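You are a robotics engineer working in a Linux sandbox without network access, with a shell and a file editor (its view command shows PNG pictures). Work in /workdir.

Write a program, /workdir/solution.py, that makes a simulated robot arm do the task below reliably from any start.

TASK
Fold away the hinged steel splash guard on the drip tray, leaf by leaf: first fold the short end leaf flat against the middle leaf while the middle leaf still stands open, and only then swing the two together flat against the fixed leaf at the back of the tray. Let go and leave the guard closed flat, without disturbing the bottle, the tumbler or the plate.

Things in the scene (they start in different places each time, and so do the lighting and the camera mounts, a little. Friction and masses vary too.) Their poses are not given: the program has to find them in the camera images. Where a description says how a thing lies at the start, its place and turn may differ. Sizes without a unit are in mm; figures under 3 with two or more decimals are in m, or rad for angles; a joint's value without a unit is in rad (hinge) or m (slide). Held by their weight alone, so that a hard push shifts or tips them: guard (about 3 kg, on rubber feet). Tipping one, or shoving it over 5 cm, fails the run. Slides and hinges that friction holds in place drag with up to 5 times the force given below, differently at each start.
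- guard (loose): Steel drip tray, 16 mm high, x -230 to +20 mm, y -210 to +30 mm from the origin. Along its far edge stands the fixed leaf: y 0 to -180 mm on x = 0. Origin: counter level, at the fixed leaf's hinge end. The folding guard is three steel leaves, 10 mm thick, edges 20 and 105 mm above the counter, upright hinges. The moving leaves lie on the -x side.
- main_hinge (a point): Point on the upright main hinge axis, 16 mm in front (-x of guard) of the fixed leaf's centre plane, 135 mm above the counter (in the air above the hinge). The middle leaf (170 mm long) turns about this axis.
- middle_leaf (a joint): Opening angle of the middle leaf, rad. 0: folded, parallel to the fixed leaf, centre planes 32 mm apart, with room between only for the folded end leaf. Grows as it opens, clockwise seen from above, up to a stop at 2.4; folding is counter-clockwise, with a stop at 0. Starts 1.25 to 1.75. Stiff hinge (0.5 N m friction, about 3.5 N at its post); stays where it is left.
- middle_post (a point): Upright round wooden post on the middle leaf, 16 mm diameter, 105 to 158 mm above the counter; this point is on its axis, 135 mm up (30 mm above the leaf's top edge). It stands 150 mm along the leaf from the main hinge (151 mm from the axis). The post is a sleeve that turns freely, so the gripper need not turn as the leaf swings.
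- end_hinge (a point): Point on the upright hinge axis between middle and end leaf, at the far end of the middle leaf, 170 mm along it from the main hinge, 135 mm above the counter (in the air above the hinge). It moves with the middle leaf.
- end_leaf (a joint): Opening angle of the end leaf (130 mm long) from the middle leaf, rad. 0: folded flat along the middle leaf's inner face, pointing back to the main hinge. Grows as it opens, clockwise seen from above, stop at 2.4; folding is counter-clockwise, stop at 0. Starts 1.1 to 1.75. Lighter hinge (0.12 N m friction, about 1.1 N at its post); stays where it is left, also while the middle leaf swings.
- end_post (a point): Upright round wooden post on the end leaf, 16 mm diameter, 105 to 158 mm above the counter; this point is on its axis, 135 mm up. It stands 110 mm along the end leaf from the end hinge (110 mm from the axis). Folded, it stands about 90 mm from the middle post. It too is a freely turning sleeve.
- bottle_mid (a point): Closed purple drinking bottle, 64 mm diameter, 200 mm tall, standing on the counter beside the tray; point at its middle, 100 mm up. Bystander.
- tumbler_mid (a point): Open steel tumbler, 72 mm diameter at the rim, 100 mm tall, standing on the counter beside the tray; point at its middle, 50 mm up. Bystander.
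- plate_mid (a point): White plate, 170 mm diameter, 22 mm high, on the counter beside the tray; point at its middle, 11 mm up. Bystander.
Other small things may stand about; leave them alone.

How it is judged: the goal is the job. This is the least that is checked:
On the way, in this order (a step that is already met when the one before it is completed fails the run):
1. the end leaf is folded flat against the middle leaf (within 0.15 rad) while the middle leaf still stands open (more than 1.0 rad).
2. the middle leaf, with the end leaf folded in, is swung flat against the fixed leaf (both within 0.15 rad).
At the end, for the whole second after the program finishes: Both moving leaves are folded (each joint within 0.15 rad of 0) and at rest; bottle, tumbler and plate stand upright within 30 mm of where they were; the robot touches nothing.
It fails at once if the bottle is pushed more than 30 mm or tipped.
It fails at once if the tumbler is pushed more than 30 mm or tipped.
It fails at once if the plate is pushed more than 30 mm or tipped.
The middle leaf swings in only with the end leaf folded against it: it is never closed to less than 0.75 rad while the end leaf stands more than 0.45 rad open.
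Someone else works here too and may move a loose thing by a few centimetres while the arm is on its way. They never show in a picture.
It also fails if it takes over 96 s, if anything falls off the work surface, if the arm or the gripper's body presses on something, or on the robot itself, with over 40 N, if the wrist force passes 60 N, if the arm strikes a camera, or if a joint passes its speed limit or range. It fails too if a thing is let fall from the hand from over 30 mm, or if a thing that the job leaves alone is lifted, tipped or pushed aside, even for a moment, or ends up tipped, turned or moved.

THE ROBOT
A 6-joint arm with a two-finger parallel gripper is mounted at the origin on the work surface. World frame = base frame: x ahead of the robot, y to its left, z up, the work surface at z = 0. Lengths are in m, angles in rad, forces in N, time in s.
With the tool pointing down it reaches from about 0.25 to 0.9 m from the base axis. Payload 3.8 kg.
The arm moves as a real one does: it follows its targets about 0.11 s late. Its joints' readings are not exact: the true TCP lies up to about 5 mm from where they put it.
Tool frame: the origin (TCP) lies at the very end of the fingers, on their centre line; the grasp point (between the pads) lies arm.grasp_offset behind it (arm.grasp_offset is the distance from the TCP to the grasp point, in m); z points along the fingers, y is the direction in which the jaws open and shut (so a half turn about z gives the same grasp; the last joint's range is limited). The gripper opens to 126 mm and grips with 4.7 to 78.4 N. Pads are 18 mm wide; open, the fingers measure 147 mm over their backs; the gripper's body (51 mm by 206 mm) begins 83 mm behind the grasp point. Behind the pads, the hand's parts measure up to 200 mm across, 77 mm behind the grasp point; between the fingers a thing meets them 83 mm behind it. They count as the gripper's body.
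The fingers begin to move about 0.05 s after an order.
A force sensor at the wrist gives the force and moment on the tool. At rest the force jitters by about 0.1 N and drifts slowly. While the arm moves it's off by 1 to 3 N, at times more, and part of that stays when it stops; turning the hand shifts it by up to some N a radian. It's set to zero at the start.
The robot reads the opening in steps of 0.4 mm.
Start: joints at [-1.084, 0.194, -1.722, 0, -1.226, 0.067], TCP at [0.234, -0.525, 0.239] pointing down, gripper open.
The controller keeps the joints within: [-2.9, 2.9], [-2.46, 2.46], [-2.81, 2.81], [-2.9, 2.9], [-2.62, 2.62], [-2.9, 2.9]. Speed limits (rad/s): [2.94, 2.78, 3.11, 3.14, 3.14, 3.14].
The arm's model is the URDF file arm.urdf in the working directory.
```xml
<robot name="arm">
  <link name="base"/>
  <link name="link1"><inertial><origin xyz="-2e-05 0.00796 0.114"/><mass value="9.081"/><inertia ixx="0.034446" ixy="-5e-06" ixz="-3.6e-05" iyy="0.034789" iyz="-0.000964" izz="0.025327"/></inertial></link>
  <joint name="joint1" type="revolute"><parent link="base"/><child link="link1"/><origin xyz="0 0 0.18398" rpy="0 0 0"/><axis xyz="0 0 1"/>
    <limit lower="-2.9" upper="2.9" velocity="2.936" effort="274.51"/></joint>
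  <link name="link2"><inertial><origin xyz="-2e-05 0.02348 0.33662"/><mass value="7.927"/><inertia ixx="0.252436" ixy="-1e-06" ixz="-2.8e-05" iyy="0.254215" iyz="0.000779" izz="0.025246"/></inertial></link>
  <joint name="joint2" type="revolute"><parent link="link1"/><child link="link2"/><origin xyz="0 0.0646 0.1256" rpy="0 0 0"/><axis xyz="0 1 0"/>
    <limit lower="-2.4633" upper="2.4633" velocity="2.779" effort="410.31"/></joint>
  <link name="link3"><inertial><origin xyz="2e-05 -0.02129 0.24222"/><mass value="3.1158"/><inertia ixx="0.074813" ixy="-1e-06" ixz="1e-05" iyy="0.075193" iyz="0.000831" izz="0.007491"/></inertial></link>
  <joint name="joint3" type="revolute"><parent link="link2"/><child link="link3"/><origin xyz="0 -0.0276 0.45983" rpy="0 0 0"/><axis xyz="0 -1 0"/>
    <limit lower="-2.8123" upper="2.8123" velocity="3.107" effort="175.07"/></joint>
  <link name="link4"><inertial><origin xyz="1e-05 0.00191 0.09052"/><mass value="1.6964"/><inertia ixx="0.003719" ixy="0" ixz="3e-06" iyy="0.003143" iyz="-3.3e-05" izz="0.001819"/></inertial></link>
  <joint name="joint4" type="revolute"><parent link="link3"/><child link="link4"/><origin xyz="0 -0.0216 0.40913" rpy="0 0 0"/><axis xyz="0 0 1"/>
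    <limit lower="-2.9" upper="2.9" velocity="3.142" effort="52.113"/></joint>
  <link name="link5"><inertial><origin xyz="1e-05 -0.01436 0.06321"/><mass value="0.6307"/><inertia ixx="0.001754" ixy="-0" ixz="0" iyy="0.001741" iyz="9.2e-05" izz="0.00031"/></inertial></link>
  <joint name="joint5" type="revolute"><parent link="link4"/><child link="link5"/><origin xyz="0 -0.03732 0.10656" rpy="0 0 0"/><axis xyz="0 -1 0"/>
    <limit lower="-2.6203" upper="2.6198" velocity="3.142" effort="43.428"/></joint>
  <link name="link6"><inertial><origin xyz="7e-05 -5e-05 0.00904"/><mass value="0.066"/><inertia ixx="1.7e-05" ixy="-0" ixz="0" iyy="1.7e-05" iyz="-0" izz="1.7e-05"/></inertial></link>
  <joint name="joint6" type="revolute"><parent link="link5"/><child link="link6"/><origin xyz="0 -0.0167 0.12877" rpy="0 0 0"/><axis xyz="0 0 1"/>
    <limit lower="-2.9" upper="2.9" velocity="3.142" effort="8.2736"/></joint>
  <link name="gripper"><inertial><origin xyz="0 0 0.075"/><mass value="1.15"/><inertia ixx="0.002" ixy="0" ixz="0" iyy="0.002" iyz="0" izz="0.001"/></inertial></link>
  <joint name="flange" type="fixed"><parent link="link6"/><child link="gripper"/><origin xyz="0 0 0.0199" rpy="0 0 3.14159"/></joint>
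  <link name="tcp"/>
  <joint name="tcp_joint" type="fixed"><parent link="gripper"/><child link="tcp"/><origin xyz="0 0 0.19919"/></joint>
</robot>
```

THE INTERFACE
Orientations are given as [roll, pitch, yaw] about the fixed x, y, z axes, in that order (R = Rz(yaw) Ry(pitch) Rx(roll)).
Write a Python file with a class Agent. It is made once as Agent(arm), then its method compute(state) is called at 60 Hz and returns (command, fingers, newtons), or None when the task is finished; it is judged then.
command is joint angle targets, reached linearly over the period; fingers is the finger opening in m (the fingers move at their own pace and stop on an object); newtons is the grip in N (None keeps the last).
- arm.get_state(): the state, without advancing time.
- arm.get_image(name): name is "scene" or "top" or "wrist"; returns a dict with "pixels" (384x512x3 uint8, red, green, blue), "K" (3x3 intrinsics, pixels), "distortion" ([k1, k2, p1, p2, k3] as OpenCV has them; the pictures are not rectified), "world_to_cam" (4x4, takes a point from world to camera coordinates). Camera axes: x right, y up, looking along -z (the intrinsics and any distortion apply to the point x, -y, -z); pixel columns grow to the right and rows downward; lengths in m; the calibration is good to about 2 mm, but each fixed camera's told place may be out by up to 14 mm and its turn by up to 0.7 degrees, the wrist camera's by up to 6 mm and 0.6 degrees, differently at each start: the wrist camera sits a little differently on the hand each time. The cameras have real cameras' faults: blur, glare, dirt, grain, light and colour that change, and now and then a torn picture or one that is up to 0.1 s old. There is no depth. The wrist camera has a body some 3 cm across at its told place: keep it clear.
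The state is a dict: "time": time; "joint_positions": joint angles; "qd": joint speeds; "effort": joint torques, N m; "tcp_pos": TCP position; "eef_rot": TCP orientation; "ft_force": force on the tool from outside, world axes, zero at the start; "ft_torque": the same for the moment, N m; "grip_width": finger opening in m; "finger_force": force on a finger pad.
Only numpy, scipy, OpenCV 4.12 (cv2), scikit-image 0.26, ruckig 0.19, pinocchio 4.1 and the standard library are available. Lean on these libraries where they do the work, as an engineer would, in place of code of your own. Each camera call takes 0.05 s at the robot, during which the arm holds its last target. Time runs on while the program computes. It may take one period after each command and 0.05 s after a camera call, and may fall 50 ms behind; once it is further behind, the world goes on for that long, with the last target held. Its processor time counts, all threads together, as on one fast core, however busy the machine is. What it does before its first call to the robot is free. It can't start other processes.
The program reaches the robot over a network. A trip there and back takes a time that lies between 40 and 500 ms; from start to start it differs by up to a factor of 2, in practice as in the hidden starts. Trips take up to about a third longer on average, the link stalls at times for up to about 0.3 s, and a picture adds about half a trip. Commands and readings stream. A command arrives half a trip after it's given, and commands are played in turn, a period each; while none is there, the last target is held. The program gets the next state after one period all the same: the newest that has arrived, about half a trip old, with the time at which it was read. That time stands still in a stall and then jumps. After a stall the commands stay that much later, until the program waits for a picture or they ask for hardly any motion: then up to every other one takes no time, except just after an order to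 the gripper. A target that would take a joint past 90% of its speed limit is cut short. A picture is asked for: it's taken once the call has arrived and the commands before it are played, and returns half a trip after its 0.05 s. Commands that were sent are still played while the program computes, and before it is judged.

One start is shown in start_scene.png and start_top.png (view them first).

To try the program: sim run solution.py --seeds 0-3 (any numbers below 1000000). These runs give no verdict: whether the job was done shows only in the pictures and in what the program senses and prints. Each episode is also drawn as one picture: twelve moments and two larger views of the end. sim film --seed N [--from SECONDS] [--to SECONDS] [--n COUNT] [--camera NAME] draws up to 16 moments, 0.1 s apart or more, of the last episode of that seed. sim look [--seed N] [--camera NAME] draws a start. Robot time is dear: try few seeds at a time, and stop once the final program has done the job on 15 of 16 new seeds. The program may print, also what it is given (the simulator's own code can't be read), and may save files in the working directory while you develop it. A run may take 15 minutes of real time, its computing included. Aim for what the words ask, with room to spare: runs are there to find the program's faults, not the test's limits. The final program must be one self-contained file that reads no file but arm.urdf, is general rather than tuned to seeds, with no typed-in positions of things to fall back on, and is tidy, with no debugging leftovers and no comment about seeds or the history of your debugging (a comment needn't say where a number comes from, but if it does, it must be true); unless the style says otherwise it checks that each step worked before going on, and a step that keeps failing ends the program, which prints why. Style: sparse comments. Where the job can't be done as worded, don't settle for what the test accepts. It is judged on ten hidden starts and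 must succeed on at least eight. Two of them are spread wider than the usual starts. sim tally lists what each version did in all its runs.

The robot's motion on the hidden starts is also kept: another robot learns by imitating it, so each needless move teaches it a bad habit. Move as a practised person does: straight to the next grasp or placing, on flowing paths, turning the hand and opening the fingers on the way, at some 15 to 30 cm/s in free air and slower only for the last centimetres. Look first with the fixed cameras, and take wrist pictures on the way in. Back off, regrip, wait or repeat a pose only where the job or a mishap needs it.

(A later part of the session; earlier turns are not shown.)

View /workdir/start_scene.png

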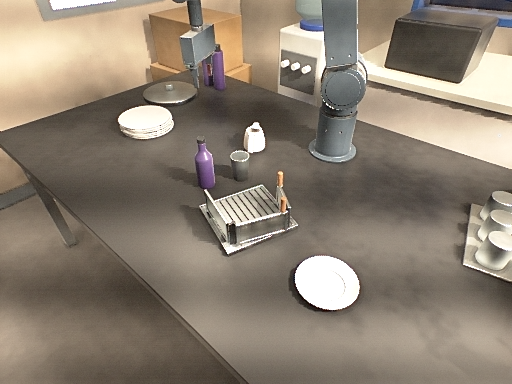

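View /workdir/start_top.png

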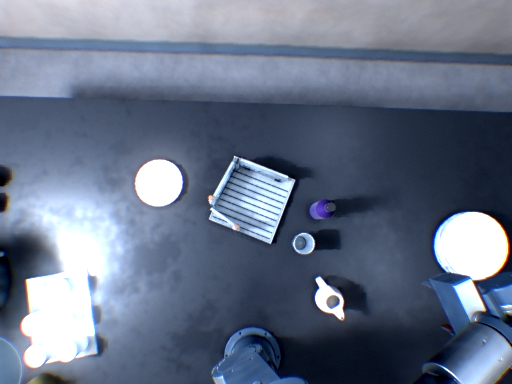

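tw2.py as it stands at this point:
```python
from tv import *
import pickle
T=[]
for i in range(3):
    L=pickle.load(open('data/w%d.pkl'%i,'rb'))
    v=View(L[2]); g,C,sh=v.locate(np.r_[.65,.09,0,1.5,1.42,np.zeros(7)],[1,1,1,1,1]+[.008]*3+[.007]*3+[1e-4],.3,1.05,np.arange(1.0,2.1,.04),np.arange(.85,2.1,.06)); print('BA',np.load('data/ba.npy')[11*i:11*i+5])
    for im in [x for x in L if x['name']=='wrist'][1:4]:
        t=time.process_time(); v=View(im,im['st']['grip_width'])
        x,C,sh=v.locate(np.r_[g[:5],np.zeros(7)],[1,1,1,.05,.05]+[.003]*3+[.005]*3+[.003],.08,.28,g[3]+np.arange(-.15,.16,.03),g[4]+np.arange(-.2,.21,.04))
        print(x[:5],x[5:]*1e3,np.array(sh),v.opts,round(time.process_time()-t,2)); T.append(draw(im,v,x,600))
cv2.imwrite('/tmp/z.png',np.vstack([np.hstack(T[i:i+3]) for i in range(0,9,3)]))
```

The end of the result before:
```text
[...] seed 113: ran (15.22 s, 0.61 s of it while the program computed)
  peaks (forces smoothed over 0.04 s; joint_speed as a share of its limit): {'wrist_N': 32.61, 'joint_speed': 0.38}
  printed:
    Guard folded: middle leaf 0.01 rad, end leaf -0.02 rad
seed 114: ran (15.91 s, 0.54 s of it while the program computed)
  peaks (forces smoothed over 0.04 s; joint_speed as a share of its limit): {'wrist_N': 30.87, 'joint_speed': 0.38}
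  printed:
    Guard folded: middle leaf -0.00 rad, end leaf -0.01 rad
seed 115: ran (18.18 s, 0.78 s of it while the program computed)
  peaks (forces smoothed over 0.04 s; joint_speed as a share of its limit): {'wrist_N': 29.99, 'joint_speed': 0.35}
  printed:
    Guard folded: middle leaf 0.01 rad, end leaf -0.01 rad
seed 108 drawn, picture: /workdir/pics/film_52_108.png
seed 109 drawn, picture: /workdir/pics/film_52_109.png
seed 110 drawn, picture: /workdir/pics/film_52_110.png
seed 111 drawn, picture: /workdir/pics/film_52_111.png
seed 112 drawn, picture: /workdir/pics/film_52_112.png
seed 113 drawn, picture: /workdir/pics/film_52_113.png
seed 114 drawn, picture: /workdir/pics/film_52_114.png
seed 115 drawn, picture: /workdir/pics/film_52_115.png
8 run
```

```bash
cd /workdir; python - <<'E'
import cv2,numpy as np,glob
T=[]
for s in range(100,116):
    a=cv2.imread(glob.glob('pics/film_*_%d.png'%s)[0]); z=lambda x:cv2.resize(x,(330,260),interpolation=cv2.INTER_CUBIC)
    t=np.hstack([z(a[65:195,85:250]),z(a[515:645,985:1150]),z(a[700:975,80:430])]); cv2.putText(t,str(s),(5,20),0,.7,(0,255,255),2); T.append(t)
cv2.imwrite('/tmp/z.png',np.vstack([np.hstack(T[i:i+2]) for i in range(0,16,2)]))
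E
sim tally
```

View /tmp/z.png

View /workdir/pics/film_52_115.png

```text
version 1, probe.py: 2 runs, on seeds 0-1; peak wrist force 0 N, highest fall 0 mm, largest shift of a thing to be left alone 0 mm
version 2, probe.py: 14 runs, on seeds 2-15; peak wrist force 0 N, highest fall 0 mm, largest shift of a thing to be left alone 0 mm
version 3, probe2.py: 3 runs, on seeds 0-2; peak wrist force 1 N, highest fall 0 mm, largest shift of a thing to be left alone 0 mm
version 4, dev.py: 3 runs, on seeds 0-2; peak wrist force 26 N, highest fall 0 mm, largest shift of a thing to be left alone 0 mm
version 5, dev.py: 4 runs, on seeds 1,3-5; peak wrist force 31 N, highest fall 0 mm, largest shift of a thing to be left alone 0 mm
version 6, dev.py: 6 runs, on seeds 6-11; peak wrist force 33 N, highest fall 0 mm, largest shift of a thing to be left alone 0 mm
version 7, fault.py: 4 runs, on seeds 12-15; peak wrist force 34 N, highest fall 0 mm, largest shift of a thing to be left alone 0 mm
version 8, solution.py as it stands: 16 runs, on seeds 100-115; peak wrist force 37 N, highest fall 0 mm, largest shift of a thing to be left alone 0 mm
```

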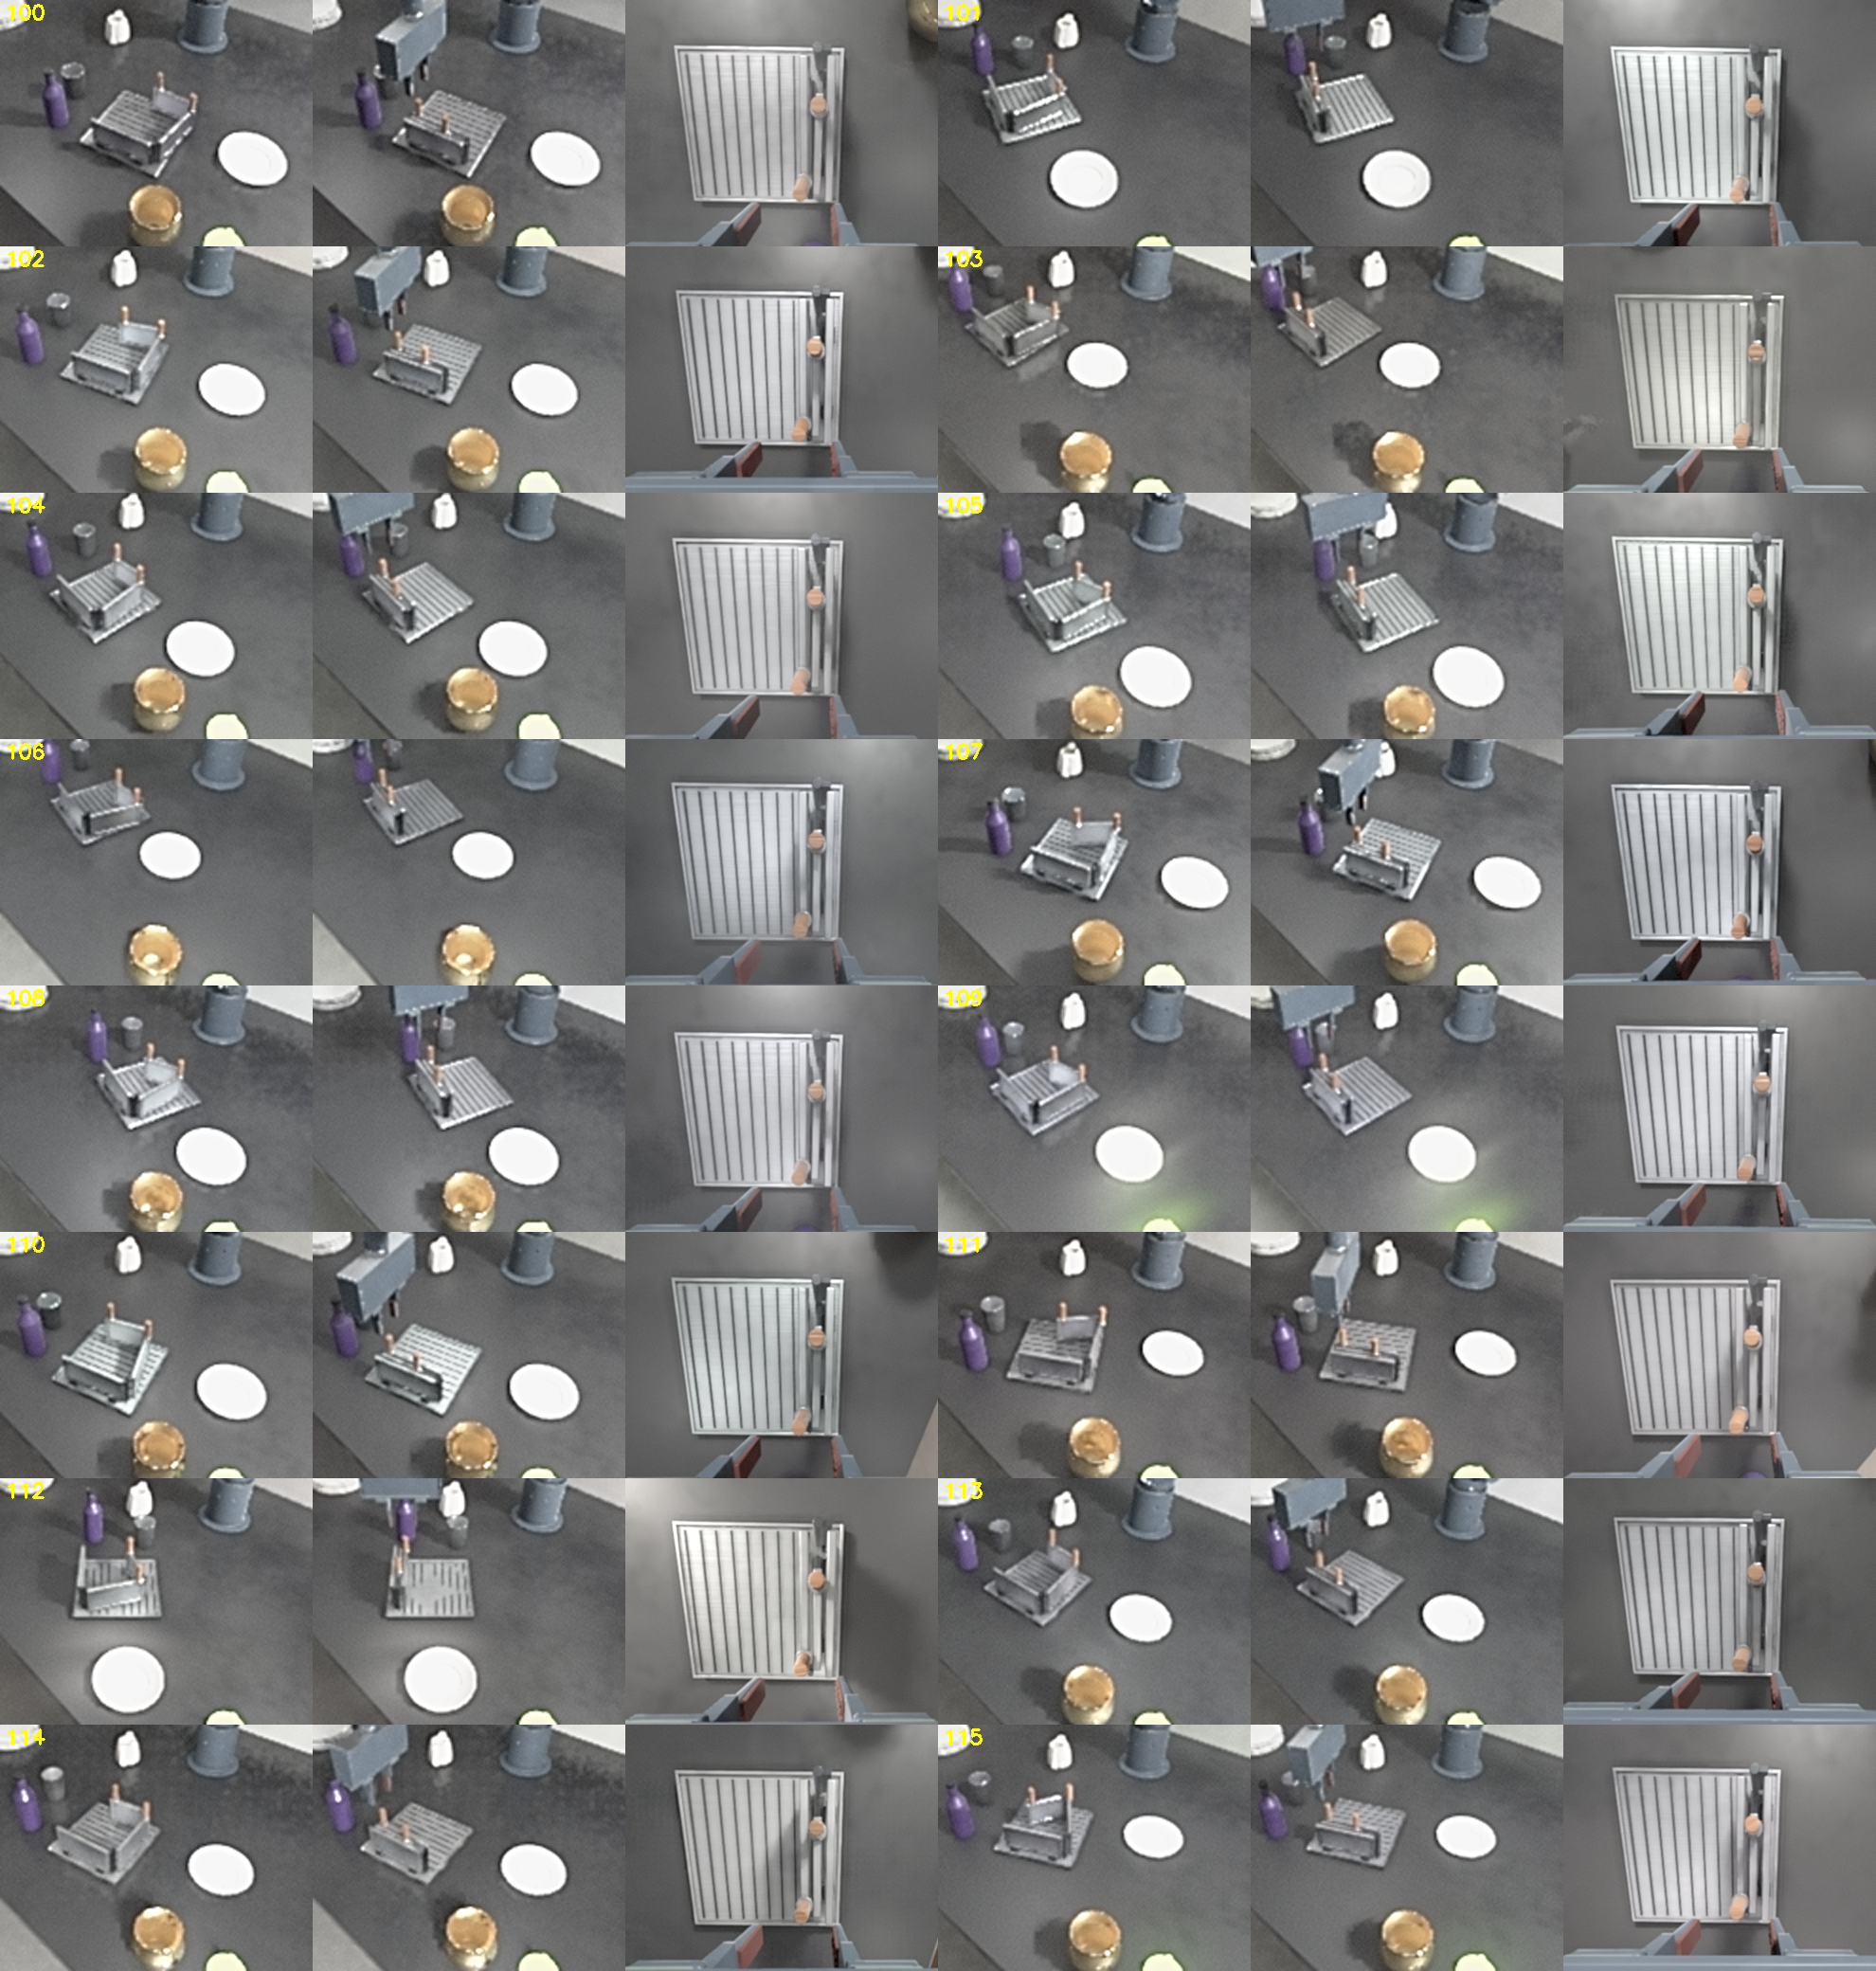

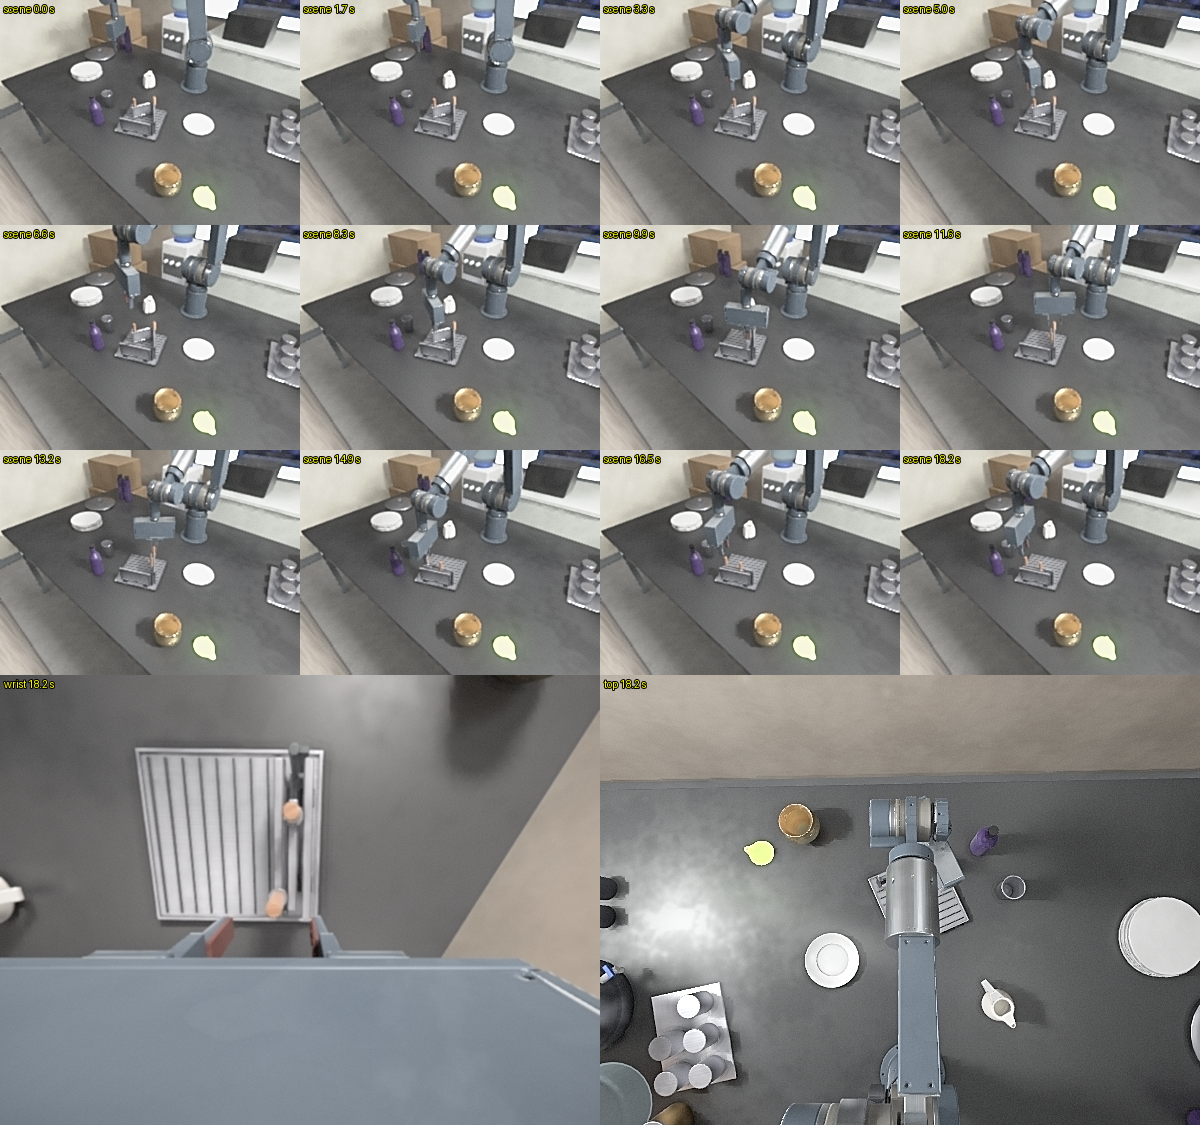

